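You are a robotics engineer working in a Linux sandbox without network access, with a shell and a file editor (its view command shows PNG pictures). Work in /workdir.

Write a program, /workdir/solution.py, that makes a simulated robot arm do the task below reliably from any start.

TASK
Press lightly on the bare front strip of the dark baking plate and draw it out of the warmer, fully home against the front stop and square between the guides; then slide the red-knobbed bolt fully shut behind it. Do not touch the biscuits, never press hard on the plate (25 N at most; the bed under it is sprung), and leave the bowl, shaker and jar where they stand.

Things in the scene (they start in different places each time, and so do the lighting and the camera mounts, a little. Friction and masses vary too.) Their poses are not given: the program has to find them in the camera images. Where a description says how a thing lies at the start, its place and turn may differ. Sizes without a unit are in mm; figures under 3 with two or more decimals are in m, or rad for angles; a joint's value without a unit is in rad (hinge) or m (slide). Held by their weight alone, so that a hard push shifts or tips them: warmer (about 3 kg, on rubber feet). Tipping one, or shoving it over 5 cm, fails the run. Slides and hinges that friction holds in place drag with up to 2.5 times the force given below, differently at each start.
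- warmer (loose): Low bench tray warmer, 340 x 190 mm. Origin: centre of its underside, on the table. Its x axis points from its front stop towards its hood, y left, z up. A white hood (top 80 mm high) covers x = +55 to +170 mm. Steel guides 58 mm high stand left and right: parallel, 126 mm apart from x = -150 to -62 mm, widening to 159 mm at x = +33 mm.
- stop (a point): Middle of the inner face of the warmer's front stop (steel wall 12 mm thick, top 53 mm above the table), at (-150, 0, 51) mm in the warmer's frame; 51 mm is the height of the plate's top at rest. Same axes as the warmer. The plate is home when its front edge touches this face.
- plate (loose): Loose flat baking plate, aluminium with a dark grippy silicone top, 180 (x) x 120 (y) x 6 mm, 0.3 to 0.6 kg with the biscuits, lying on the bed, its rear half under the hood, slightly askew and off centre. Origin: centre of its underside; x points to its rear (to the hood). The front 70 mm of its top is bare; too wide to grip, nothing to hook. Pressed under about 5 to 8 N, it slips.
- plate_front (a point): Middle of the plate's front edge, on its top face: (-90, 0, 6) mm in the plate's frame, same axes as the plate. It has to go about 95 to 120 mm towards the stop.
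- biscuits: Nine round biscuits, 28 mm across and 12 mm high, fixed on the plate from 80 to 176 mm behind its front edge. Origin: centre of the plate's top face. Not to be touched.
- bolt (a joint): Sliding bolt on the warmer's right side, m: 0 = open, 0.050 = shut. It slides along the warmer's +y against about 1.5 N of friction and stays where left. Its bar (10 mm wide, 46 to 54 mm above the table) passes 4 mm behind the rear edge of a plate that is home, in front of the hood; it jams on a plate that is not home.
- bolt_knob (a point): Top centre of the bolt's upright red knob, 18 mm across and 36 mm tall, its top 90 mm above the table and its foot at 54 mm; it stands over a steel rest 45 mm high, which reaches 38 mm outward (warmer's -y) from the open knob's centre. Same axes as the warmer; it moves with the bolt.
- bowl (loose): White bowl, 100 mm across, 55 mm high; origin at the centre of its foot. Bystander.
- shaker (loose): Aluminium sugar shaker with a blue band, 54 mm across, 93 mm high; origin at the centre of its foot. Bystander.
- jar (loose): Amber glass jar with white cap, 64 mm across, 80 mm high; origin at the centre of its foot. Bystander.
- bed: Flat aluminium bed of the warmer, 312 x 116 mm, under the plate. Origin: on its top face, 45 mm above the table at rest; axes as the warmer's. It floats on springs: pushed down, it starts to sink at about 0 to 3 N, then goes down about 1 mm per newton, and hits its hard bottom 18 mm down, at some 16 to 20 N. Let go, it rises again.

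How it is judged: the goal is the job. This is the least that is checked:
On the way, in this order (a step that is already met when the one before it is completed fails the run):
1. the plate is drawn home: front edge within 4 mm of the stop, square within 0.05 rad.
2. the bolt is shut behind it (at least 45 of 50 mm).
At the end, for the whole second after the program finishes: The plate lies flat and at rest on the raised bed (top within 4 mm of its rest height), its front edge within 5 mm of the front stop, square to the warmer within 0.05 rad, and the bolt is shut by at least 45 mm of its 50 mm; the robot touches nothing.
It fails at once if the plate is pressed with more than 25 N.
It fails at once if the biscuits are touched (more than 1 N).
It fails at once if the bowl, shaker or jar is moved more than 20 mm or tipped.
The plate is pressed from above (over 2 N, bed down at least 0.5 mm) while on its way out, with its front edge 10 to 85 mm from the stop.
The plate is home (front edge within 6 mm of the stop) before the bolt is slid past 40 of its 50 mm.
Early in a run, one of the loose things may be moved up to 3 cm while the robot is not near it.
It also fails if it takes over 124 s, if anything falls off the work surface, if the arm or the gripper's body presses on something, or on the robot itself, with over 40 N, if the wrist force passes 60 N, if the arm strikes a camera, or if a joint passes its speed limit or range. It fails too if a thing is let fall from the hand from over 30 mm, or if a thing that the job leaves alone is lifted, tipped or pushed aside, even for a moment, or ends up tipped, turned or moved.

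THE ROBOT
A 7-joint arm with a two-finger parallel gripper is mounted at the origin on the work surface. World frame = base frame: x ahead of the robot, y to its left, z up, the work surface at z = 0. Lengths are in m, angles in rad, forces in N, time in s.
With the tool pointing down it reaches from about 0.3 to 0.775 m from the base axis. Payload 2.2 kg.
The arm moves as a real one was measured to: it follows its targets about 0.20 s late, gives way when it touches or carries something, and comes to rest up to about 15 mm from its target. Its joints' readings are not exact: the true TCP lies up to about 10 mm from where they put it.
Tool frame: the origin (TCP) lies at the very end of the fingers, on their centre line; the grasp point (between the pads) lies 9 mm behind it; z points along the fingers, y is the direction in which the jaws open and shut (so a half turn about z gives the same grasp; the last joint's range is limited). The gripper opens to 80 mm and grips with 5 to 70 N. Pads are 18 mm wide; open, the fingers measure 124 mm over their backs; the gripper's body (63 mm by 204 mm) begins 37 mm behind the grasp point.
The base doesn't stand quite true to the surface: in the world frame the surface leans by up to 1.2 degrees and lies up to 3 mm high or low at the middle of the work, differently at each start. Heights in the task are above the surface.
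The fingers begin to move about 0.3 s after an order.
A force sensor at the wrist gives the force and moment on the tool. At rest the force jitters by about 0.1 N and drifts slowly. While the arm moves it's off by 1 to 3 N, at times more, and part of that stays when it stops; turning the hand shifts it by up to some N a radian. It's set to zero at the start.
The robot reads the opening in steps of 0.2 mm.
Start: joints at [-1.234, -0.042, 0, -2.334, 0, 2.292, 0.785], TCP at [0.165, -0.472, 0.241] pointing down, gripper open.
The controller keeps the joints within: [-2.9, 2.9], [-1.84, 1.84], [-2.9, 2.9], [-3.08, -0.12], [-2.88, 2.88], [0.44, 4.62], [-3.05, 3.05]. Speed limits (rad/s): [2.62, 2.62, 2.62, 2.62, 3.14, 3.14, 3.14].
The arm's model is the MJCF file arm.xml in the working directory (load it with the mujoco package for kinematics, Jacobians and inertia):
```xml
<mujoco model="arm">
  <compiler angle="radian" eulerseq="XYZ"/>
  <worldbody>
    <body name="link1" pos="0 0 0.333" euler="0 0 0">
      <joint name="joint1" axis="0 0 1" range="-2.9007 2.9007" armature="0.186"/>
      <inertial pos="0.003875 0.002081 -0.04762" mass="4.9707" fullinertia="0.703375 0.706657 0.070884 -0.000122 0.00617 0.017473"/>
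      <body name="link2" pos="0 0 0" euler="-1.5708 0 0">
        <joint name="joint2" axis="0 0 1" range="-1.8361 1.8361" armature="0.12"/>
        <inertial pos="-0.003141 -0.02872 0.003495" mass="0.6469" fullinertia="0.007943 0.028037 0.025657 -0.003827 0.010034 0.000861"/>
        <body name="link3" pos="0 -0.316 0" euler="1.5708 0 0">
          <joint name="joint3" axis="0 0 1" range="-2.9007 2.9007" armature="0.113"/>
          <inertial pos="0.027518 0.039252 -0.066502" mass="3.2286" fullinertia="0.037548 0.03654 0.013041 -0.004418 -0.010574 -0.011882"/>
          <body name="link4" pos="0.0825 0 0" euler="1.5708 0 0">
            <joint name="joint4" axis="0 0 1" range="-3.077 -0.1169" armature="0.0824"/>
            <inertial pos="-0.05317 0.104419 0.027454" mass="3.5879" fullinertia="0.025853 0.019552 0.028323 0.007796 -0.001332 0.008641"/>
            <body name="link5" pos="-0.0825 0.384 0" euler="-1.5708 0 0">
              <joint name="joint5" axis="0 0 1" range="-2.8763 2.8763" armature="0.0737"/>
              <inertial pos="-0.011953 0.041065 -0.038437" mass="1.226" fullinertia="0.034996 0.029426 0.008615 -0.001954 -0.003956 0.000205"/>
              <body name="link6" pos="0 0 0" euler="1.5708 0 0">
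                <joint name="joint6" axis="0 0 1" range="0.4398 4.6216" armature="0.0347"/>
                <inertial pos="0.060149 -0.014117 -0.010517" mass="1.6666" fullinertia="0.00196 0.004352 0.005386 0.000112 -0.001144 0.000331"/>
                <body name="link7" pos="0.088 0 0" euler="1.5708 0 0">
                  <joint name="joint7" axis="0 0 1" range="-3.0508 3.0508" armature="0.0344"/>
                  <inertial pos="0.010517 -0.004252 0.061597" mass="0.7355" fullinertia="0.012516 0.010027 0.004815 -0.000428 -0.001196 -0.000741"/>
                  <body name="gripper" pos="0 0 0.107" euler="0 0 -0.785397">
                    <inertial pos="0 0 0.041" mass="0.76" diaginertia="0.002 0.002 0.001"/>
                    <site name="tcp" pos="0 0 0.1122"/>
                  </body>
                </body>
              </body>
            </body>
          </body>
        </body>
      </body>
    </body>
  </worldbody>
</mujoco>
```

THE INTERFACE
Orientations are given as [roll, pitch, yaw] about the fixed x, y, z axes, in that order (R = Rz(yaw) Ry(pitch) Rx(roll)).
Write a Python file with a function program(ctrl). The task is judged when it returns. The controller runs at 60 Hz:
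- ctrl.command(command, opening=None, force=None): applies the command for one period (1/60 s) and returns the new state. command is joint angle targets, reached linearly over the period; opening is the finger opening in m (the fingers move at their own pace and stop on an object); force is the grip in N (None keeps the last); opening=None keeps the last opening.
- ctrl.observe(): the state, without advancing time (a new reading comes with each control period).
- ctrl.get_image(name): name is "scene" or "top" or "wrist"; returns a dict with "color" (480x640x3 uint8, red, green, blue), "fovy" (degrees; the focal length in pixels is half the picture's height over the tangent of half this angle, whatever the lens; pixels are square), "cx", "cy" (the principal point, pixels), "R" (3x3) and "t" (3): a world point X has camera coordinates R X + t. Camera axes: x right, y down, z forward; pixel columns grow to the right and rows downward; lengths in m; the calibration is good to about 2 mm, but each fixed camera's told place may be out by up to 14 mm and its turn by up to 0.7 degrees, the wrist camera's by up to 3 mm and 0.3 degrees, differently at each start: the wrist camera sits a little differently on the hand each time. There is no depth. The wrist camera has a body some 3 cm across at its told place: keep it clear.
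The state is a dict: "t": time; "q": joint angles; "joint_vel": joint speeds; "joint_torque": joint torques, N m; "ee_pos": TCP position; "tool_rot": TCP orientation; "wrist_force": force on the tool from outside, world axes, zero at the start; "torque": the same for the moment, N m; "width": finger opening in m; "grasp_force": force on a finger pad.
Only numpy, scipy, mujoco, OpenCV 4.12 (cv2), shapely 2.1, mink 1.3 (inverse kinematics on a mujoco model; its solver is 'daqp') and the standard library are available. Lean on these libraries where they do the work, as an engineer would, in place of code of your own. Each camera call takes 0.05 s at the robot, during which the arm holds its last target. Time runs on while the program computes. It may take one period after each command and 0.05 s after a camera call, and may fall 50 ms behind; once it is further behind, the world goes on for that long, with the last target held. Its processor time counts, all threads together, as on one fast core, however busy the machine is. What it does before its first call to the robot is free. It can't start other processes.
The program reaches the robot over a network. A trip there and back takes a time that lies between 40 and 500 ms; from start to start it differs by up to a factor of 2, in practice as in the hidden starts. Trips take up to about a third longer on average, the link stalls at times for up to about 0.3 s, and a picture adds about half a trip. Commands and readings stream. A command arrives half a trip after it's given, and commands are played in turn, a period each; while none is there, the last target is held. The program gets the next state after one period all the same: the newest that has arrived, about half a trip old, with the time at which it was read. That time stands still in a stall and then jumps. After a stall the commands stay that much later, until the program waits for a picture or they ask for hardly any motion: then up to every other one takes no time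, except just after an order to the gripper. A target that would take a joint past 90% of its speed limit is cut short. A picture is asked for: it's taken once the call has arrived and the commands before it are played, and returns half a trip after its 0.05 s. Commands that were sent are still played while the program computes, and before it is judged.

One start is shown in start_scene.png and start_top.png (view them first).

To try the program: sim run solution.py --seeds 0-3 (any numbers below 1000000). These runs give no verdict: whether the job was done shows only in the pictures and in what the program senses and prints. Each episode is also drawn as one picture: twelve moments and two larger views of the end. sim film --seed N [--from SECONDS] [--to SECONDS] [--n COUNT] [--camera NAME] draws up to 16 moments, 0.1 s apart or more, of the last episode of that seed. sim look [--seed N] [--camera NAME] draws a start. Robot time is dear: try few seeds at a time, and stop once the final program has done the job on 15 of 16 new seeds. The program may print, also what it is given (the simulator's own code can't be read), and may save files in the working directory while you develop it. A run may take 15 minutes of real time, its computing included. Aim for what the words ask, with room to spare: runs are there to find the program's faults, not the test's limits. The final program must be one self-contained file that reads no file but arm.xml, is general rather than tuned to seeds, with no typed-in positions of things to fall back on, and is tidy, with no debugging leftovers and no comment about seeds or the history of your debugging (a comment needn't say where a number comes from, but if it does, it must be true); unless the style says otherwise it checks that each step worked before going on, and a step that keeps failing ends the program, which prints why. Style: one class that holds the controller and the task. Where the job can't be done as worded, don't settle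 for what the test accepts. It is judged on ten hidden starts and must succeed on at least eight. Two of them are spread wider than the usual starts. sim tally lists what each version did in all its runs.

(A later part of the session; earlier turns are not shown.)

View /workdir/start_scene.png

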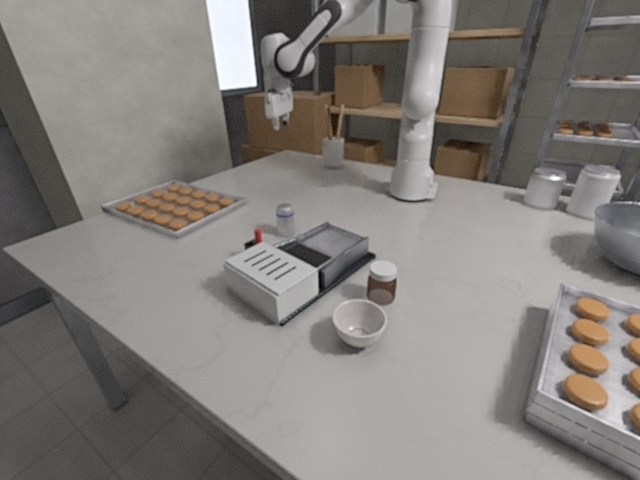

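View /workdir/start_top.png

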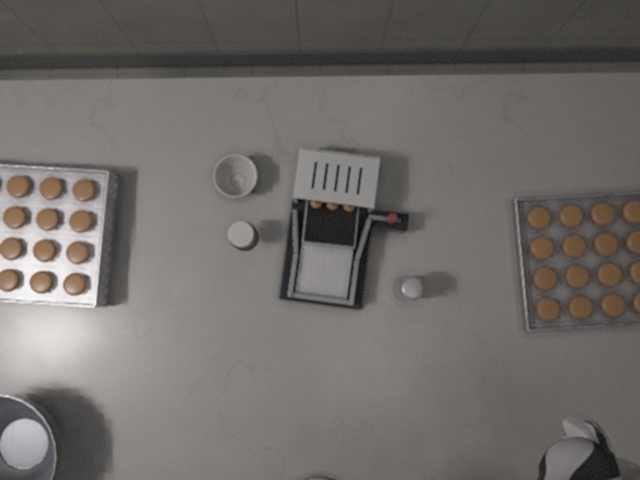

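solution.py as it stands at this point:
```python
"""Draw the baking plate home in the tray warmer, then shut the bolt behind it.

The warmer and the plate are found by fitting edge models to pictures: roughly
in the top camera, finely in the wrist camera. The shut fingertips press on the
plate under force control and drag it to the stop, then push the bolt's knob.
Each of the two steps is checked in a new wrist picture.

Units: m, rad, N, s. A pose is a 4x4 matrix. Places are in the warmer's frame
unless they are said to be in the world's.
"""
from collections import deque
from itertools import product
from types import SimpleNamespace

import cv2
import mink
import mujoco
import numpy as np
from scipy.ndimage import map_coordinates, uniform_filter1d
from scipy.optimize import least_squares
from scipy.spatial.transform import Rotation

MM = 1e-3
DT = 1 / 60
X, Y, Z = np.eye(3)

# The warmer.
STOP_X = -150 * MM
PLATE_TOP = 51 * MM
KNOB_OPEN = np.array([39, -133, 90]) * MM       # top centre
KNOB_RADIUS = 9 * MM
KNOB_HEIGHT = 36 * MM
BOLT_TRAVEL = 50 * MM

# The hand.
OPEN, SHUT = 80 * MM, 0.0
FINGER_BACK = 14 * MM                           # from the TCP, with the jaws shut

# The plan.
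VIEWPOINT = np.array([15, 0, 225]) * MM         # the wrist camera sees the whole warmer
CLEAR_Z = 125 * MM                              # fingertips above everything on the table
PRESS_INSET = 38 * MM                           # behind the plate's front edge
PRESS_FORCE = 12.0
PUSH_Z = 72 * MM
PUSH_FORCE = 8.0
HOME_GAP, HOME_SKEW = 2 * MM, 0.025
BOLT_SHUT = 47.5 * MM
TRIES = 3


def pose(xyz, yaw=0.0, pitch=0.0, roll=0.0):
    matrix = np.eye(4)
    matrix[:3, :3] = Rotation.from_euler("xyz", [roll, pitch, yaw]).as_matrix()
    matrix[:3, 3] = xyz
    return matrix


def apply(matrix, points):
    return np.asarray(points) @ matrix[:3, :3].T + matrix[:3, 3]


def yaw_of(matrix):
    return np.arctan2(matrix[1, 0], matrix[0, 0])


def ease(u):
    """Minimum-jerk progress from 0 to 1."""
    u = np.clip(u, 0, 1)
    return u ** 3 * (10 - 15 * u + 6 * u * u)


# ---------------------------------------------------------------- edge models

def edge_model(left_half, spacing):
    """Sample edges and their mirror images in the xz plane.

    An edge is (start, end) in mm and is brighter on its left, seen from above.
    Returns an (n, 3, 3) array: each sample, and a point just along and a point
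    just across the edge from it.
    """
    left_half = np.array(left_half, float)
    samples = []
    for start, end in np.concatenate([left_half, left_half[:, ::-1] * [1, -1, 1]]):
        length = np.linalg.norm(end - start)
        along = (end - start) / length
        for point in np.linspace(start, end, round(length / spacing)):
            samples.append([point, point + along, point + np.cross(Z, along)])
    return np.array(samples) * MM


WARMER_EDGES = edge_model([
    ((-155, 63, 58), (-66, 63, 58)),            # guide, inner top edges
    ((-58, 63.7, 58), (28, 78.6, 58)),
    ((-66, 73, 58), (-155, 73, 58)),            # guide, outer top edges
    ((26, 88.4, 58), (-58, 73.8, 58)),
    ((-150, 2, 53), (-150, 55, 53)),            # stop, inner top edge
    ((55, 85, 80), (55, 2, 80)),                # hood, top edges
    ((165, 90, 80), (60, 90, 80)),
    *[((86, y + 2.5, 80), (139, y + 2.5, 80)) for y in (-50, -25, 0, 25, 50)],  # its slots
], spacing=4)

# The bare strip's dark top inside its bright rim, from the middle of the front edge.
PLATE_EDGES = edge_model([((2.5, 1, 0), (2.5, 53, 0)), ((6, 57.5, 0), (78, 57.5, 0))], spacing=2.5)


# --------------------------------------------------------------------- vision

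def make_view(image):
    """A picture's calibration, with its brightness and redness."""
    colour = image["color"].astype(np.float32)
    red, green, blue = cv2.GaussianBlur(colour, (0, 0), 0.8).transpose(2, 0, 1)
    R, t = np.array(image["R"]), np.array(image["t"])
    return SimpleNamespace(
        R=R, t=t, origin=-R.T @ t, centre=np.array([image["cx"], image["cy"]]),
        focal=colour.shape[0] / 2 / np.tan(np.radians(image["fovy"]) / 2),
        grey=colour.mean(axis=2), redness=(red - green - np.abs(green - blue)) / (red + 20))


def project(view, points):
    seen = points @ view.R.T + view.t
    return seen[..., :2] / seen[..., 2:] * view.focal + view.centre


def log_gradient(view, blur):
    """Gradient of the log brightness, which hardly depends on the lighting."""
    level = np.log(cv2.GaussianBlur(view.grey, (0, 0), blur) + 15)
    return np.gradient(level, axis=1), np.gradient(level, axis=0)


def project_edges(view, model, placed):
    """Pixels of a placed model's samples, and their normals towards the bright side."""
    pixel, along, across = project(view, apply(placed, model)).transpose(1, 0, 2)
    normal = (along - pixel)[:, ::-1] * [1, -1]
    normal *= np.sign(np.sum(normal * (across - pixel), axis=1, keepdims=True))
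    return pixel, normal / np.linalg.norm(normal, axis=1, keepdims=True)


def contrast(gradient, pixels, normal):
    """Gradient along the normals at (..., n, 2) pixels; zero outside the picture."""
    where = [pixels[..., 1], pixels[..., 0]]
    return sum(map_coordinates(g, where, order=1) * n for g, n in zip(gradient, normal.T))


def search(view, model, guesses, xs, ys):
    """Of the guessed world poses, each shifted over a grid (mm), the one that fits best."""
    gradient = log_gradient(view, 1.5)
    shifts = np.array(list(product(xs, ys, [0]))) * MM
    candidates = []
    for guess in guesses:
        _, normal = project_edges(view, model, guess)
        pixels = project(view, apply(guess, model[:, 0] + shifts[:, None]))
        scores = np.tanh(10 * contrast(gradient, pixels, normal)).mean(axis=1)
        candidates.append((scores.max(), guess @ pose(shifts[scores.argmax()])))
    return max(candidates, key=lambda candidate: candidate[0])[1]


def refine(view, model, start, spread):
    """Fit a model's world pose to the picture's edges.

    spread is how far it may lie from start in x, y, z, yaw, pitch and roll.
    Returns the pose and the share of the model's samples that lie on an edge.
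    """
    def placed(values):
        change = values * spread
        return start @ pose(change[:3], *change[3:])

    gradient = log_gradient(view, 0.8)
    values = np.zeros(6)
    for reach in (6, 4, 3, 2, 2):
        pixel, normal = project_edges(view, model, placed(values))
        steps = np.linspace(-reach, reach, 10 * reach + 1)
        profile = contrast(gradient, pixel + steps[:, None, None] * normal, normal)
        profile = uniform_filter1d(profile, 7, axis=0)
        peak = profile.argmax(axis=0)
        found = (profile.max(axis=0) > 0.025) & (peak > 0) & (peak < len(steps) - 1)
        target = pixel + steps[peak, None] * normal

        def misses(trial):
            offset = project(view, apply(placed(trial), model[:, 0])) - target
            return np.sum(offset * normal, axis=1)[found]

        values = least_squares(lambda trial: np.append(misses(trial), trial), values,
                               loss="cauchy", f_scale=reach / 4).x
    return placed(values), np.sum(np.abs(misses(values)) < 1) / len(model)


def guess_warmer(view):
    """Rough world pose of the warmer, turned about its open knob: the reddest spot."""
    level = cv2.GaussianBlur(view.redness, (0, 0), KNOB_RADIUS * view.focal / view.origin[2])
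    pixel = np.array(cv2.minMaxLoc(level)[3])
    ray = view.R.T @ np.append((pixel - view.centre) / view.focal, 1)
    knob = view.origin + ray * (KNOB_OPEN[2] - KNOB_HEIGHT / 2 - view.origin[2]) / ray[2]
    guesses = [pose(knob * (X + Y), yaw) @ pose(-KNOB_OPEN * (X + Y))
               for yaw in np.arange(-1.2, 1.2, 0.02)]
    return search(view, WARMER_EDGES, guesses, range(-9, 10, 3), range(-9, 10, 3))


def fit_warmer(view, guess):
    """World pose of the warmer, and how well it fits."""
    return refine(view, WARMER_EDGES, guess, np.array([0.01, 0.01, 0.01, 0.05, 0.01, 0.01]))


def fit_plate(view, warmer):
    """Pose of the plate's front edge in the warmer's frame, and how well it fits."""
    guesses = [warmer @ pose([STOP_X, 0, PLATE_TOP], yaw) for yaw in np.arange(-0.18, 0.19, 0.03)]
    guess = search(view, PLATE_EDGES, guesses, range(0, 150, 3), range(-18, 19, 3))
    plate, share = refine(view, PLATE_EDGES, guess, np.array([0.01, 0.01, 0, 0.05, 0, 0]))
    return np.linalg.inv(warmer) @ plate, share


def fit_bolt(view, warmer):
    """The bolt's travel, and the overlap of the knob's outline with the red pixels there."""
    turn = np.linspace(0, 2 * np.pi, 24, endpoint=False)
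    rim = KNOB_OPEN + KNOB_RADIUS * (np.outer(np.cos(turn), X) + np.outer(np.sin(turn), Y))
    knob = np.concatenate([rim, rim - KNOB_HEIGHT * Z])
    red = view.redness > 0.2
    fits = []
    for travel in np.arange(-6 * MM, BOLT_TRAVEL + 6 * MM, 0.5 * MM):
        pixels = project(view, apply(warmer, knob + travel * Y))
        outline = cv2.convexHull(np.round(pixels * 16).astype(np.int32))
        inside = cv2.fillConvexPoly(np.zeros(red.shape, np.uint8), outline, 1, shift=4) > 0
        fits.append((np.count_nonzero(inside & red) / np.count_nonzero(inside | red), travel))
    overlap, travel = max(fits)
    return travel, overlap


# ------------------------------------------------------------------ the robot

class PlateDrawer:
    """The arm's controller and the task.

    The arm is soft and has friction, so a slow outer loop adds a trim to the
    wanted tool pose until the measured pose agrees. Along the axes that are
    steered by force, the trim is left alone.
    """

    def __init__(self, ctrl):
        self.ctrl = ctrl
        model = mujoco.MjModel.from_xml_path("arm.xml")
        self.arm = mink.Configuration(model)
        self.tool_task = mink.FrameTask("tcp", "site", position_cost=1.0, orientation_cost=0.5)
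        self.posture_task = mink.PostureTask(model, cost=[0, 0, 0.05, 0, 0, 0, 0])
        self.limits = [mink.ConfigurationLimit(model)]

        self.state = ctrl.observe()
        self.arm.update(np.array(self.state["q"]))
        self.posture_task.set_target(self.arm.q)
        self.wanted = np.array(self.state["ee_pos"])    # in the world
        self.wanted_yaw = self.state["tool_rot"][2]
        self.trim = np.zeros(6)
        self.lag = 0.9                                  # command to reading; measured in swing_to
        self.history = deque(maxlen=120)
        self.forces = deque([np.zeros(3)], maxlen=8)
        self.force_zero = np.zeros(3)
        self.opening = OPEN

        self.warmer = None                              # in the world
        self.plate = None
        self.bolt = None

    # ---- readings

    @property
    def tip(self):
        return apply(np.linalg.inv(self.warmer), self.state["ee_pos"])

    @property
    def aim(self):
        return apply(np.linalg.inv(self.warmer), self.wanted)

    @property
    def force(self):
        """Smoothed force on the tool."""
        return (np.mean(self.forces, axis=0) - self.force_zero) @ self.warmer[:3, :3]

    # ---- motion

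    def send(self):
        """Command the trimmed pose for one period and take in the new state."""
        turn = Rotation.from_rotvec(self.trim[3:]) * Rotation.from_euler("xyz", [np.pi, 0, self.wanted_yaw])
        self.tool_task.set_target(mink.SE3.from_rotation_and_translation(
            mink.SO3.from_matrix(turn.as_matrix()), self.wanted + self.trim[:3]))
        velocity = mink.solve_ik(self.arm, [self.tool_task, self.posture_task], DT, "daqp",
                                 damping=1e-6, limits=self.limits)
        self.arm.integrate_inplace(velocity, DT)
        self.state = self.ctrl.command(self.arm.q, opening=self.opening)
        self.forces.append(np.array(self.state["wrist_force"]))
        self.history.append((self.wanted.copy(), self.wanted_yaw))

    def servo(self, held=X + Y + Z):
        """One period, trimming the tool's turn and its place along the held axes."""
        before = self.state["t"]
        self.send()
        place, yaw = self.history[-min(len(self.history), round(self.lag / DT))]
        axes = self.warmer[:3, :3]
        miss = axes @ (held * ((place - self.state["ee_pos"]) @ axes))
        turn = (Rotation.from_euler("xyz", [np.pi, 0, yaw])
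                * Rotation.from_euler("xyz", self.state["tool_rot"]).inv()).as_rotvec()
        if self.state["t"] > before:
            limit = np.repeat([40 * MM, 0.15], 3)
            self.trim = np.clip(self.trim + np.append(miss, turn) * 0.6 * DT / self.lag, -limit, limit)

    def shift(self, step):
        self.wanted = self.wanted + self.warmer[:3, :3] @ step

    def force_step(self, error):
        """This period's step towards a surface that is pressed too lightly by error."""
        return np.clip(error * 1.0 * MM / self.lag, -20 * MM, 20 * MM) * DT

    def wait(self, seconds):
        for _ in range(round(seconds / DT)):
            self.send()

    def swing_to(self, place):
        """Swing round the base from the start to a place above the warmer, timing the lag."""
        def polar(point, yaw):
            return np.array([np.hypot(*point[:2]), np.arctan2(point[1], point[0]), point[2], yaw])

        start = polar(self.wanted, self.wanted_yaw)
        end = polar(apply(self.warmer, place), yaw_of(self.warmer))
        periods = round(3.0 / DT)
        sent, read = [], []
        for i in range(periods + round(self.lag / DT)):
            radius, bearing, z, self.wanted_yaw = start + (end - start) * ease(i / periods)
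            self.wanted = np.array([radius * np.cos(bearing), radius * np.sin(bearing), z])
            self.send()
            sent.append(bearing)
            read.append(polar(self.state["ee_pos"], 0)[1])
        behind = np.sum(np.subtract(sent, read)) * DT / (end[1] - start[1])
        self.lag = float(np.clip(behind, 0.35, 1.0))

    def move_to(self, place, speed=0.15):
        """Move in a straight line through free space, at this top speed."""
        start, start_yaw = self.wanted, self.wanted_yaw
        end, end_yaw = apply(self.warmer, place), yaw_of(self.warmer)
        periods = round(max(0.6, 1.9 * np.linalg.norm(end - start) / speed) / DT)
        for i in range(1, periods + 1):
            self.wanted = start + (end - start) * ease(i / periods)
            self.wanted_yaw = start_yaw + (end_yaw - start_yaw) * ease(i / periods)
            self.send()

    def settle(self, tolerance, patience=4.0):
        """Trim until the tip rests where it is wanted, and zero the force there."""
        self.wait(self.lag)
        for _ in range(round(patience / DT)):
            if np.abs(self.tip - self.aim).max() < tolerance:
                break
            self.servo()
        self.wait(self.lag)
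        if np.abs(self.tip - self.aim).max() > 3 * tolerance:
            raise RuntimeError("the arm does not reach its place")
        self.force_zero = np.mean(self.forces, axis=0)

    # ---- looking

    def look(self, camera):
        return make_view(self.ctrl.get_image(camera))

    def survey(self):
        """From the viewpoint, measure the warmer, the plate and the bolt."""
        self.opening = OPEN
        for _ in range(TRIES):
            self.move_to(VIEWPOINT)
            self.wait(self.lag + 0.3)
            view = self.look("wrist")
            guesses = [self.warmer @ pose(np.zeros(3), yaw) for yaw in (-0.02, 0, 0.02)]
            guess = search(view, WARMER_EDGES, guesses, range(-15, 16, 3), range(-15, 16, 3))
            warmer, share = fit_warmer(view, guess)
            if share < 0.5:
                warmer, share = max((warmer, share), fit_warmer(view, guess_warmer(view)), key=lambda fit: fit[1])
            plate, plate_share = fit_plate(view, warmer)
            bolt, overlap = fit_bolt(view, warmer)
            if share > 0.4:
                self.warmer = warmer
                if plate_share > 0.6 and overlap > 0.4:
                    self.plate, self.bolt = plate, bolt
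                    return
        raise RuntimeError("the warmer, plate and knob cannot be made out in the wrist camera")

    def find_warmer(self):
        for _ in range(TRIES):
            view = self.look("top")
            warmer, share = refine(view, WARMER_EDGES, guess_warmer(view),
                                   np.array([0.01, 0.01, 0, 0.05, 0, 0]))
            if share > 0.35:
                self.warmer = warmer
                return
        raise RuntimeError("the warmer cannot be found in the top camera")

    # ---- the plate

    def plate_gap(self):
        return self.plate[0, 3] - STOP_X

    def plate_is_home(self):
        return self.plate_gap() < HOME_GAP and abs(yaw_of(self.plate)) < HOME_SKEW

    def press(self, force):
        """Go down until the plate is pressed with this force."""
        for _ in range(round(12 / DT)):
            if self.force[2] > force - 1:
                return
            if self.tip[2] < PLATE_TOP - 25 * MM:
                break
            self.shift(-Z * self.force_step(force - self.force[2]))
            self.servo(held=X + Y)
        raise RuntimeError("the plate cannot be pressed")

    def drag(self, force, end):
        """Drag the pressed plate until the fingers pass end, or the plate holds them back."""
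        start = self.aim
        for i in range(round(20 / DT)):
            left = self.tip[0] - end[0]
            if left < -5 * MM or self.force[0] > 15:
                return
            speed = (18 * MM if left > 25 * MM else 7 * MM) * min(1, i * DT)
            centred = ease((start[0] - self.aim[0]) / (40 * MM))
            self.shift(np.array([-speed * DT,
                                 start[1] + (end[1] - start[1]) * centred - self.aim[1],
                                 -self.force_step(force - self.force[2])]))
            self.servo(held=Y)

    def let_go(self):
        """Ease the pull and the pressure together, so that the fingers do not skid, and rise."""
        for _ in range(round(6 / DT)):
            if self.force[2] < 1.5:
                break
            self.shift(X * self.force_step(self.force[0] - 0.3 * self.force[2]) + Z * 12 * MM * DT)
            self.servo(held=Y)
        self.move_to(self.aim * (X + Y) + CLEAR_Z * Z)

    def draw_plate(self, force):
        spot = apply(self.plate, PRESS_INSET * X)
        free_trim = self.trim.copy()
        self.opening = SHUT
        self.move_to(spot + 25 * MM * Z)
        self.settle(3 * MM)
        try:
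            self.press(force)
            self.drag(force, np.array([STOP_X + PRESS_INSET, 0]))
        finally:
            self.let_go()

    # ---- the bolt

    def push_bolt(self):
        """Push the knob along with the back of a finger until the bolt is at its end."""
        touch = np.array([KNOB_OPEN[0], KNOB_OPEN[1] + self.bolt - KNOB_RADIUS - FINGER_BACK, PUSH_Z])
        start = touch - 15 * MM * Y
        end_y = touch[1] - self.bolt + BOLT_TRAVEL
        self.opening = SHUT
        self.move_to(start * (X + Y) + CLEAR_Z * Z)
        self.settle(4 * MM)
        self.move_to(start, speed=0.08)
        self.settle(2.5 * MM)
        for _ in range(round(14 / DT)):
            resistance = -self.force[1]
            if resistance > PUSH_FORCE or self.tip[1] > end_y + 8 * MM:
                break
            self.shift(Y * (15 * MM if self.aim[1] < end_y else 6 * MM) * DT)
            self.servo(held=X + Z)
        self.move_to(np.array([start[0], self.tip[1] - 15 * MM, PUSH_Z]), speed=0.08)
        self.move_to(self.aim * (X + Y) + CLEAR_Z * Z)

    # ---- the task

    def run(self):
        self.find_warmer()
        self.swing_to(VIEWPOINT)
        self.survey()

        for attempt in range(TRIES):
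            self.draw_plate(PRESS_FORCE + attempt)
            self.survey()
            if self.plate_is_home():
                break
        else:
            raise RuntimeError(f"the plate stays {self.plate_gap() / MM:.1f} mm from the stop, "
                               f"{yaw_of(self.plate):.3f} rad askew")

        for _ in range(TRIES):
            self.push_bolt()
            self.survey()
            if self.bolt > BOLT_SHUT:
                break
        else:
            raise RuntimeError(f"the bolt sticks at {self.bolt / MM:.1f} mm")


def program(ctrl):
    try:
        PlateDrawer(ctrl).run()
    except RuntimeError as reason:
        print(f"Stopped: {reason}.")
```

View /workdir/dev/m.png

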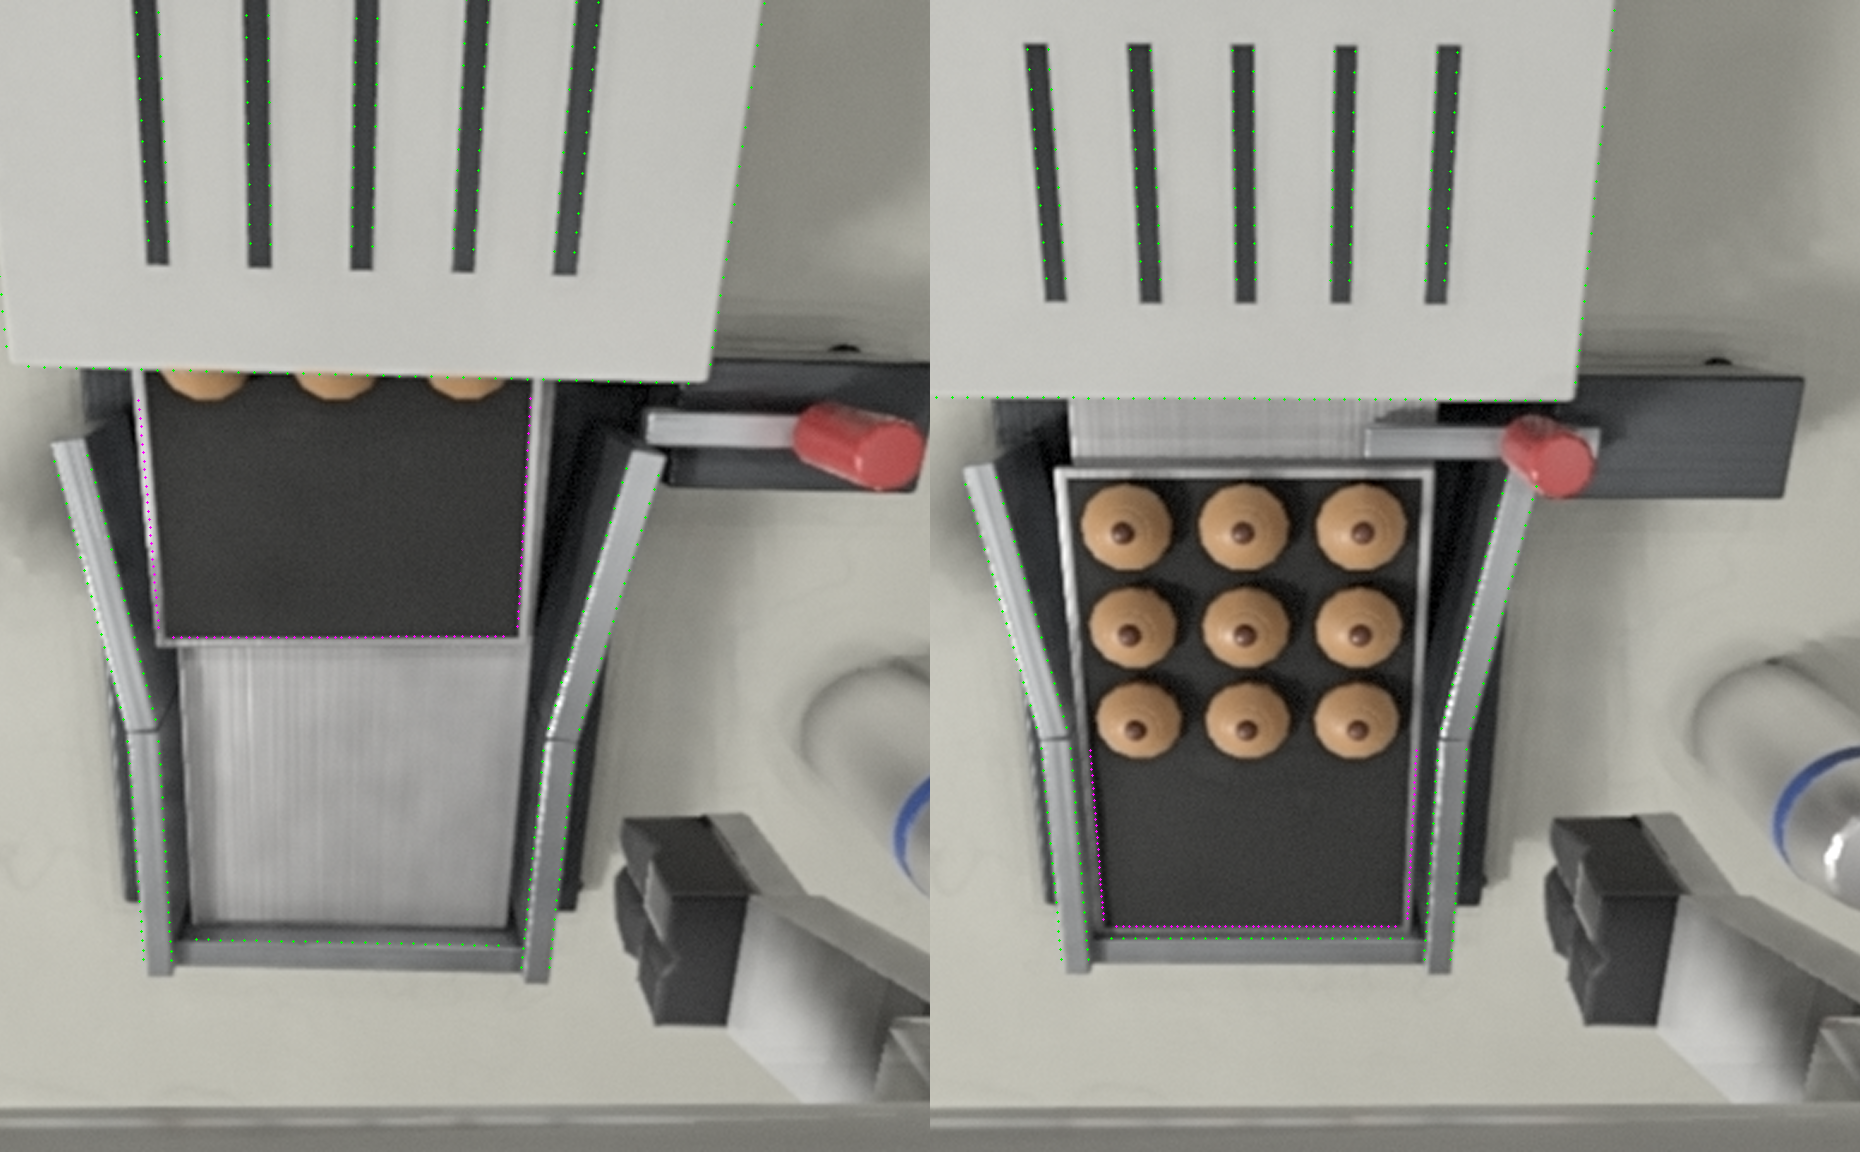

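```bash
cd /workdir; cat > dev/ident2.py <<'E'
import pickle,numpy as np,mujoco,glob,sys
from scipy.optimize import least_squares
np.set_printoptions(precision=3,suppress=True,linewidth=170)
m=mujoco.MjModel.from_xml_path('arm.xml'); d=mujoco.MjData(m)
L,I=pickle.load(open(sorted(glob.glob('dev/logs/*'))[int(sys.argv[1])],'rb'))
def JG(q):
    d.qpos[:]=q; mujoco.mj_forward(m,d); J=np.zeros((6,7)); mujoco.mj_jacSite(m,d,J[:3],J[3:],0); return J,d.qfrc_bias.copy()
Q=np.array([l[7] for l in L]); S=[l[6] for l in L]
idx=[i for i in range(60,len(S),3) if np.abs(Q[i]-Q[i-55]).max()<.03]
J=np.array([JG(S[i]['q'])[0] for i in idx]); g=np.array([JG(S[i]['q'])[1] for i in idx]); tau=np.array([S[i]['joint_torque'] for i in idx])-g
F=np.array([S[i]['wrist_force'] for i in idx]); V=np.array([S[i]['joint_vel'] for i in idx])
for back in (0,.1122,.219):
  e=np.array([Q[i-36]-S[i]['q'] for i in idx])
  Jb=J.copy(); Jb[:,:3]+=np.cross(J[:,3:].transpose(0,2,1),[0,0,back]).transpose(0,2,1)
  def Ke(p): return np.einsum('nij,i,nik,nk->nj',Jb,np.r_[[p[0]]*3,[p[1]]*3],Jb,e)+np.array([40,30,50,25,35,25,10])*p[2]*e
  o=least_squares(lambda p:(Ke(p)+p[3:]-tau).ravel(),np.r_[400,15,1,np.zeros(7)],loss='soft_l1',f_scale=.2); print(back,len(idx),o.x,o.fun.reshape(-1,7).std(0))
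  fr=Ke(o.x)+np.einsum('nij,ni->nj',J[:,:3],F)
  print('  fric +',np.array([np.median(fr[V[:,j]>.005,j]) for j in range(7)]),'-',np.array([np.median(fr[V[:,j]<-.005,j]) for j in range(7)]))
E
python dev/ident2.py 0 2>/dev/null
```

```text
0 769 [326.699   3.02    1.08   -0.387   0.216  -0.234  -0.152  -0.061  -0.054   0.055] [0.192 0.348 0.159 0.359 0.107 0.222 0.122]
  fric + [ 0.664 -0.386  0.172  1.485  0.916  0.34   0.294] - [-0.885 -2.122 -1.369 -0.802 -0.791 -0.863 -0.236]
0.1122 769 [396.543  15.471   0.971  -0.438   0.185  -0.322  -0.192   0.009  -0.09    0.016] [0.138 0.142 0.093 0.139 0.036 0.045 0.036]
  fric + [ 0.801 -0.199  0.317  1.254  0.897  0.529  0.442] - [-0.629 -2.026 -1.064 -0.668 -0.779 -0.73  -0.443]
0.219 769 [444.696  28.528   0.895  -0.462   0.176  -0.315  -0.276   0.087  -0.135  -0.027] [0.249 0.344 0.176 0.379 0.123 0.252 0.147]
  fric + [0.753 0.082 0.401 1.068 0.911 0.71  0.607] - [-0.435 -2.019 -1.185 -0.269 -0.902 -0.813 -0.67 ]
```

```bash
cd /workdir; python - <<'E'
s=open('solution.py').read()
s=s.replace('''def log_gradient(view, blur):
    """Gradient of the log brightness, which hardly depends on the lighting."""
    level = np.log(cv2.GaussianBlur(view.grey, (0, 0), blur) + 15)
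    return np.gradient(level, axis=1), np.gradient(level, axis=0)''','''def relative_gradient(view, blur):
    """Brightness gradient over the local brightness, which hardly depends on the lighting."""
    level = cv2.GaussianBlur(view.grey, (0, 0), blur)
    local = cv2.blur(view.grey, (25, 25)) + 15
    return np.gradient(level, axis=1) / local, np.gradient(level, axis=0) / local''').replace('log_gradient','relative_gradient')
s=s.replace("((2.5, 1, 0), (2.5, 53, 0)), ((6, 57.5, 0), (78, 57.5, 0))","((3, 1, 0), (3, 53, 0)), ((6, 57, 0), (78, 57, 0))")
open('solution.py','w').write(s)
E
cat > dev/res.py <<'E'
import sys; sys.path[:0]=['.']
from solution import *
import pickle,glob
L,I=pickle.load(open(sorted(glob.glob('dev/logs/*'))[int(sys.argv[1])],'rb'))
def res(v,M,T):
    g=relative_gradient(v,.8); p,n=project_edges(v,M,T); st=np.linspace(-4,4,81)
    pr=uniform_filter1d(contrast(g,p+st[:,None,None]*n,n),13,axis=0); k=st[pr.argmax(0)]
    sc=np.sum((project(v,apply(T,M[:,2]))-p)*n,1)
    cut=np.nonzero((np.linalg.norm(np.diff(M[:,0],axis=0),axis=1)>.005)|(np.linalg.norm(np.diff(M[:,1]-M[:,0],axis=0),axis=1)>1e-5))[0]+1
    return [((M[i[0],0]*1e3).round().astype(int).tolist(),f'{np.median((k/sc)[i]):5.1f}({np.median(pr.max(0)[i]):.2f})') for i in np.split(np.arange(len(M)),cut)]
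R=[]
for c,im,w in I[1:]:
    v=make_view(im)
    if v.origin[2]<.27: continue
    W,sh=fit_warmer(v,guess_warmer(v))
    if sh<.6: W,sh=fit_warmer(v,w)
    P,ps=fit_plate(v,W); print(sh,ps,W[:3,3],Rotation.from_matrix(W[:3,:3]).as_euler('xyz'),P[:2,3],yaw_of(P),fit_bolt(v,W))
    R.append(res(v,WARMER_EDGES,W)+res(v,PLATE_EDGES,W@P))
for r in zip(*R): print(f'{str(r[0][0]):18s}',*[x[1] for x in r])
E
python dev/res.py 0
```

```text
0.8113207547169812 1.0 [ 0.61268763 -0.07540362  0.00914354] [ 0.0084653  -0.01098233 -0.31202696] [-0.03381999  0.00394165] 0.0255712902400411 (np.float64(-0.002499999999999997), np.float64(0.9312929419113054))
0.8372641509433962 1.0 [ 0.61290958 -0.07589904  0.00917531] [ 0.00769329 -0.01041896 -0.31268324] [-0.14737961  0.00022576] 0.0259409178447397 (np.float64(-0.002499999999999997), np.float64(0.9246336357292394))
0.8867924528301887 0.74 [ 0.61281756 -0.07595176  0.00904851] [ 0.00706847 -0.00937354 -0.31294149] [-0.04853345  0.00212985] 0.008209352601125255 (np.float64(-0.002499999999999997), np.float64(0.9336973478939158))
0.8584905660377359 0.73 [ 0.6129172  -0.07558384  0.00909588] [ 0.00882677 -0.00909599 -0.31204573] [-0.04848413  0.00218688] 0.007280321816526805 (np.float64(0.04750000000000005), np.float64(0.8963242224316682))
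[-155, 63, 58]       0.1(0.16)   0.1(0.16)   0.1(0.16)   0.2(0.16)
[-58, 64, 58]        0.1(0.24)   0.1(0.23)   0.0(0.23)   0.0(0.25)
[-66, 73, 58]       -0.1(0.19)  -0.0(0.19)   0.0(0.18)   0.0(0.17)
[26, 88, 58]        -0.1(0.11)  -0.1(0.13)   0.1(0.10)   0.0(0.10)
[-150, 2, 53]       -0.2(0.07)   0.0(0.12)   0.0(0.12)   0.1(0.12)
[55, 85, 80]         0.0(0.13)   0.0(0.07)  -0.1(0.07)   0.0(0.06)
[165, 90, 80]        0.1(0.04)   0.1(0.05)   0.1(0.05)   0.1(0.05)
[86, -48, 80]       -0.1(0.23)  -0.1(0.22)  -0.1(0.22)  -0.1(0.22)
[86, -22, 80]        0.0(0.23)   0.0(0.22)  -0.1(0.21)  -0.1(0.22)
[86, 2, 80]          0.2(0.24)   0.3(0.24)   0.3(0.23)   0.3(0.24)
[86, 28, 80]         0.6(0.24)   0.7(0.24)   0.6(0.23)   0.7(0.24)
[86, 52, 80]         0.7(0.25)   0.7(0.24)   0.7(0.24)   0.7(0.24)
[-66, -63, 58]       0.1(0.22)  -0.1(0.26)  -0.1(0.25)  -0.1(0.27)
[28, -79, 58]       -0.1(0.34)  -0.1(0.35)  -0.1(0.35)  -0.1(0.34)
[-155, -73, 58]     -0.6(0.21)  -0.5(0.22)  -0.5(0.22)  -0.5(0.23)
[-58, -74, 58]      -0.2(0.13)  -0.2(0.14)  -0.2(0.15)  -0.2(0.13)
[-150, -55, 53]     -0.6(0.08)  -0.2(0.13)  -0.3(0.10)  -0.2(0.09)
[55, -2, 80]        -0.1(0.34)  -0.1(0.08)   0.1(0.08)  -0.3(0.11)
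[60, -90, 80]        0.4(0.10)   0.4(0.10)   0.4(0.10)   0.4(0.10)
[139, 48, 80]       -0.2(0.25)  -0.2(0.25)  -0.2(0.24)  -0.2(0.24)
[139, 22, 80]        0.1(0.24)   0.1(0.24)   0.1(0.23)   0.1(0.24)
[139, -2, 80]        0.2(0.24)   0.2(0.24)   0.2(0.23)   0.2(0.23)
[139, -28, 80]       0.5(0.24)   0.4(0.22)   0.4(0.23)   0.4(0.23)
[139, -52, 80]       1.0(0.23)   1.0(0.23)   0.9(0.22)   0.9(0.22)
[3, 1, 0]            0.0(0.25)   0.0(0.17)   0.7(0.20)   0.6(0.22)
[6, 57, 0]          -0.4(0.45)  -0.5(0.20)  -0.4(0.38)  -0.4(0.37)
[3, -53, 0]         -0.1(0.25)   0.0(0.18)   0.8(0.21)   1.7(0.21)
[78, -57, 0]        -0.3(0.45)  -0.4(0.27)  -0.3(0.47)  -0.3(0.47)
```

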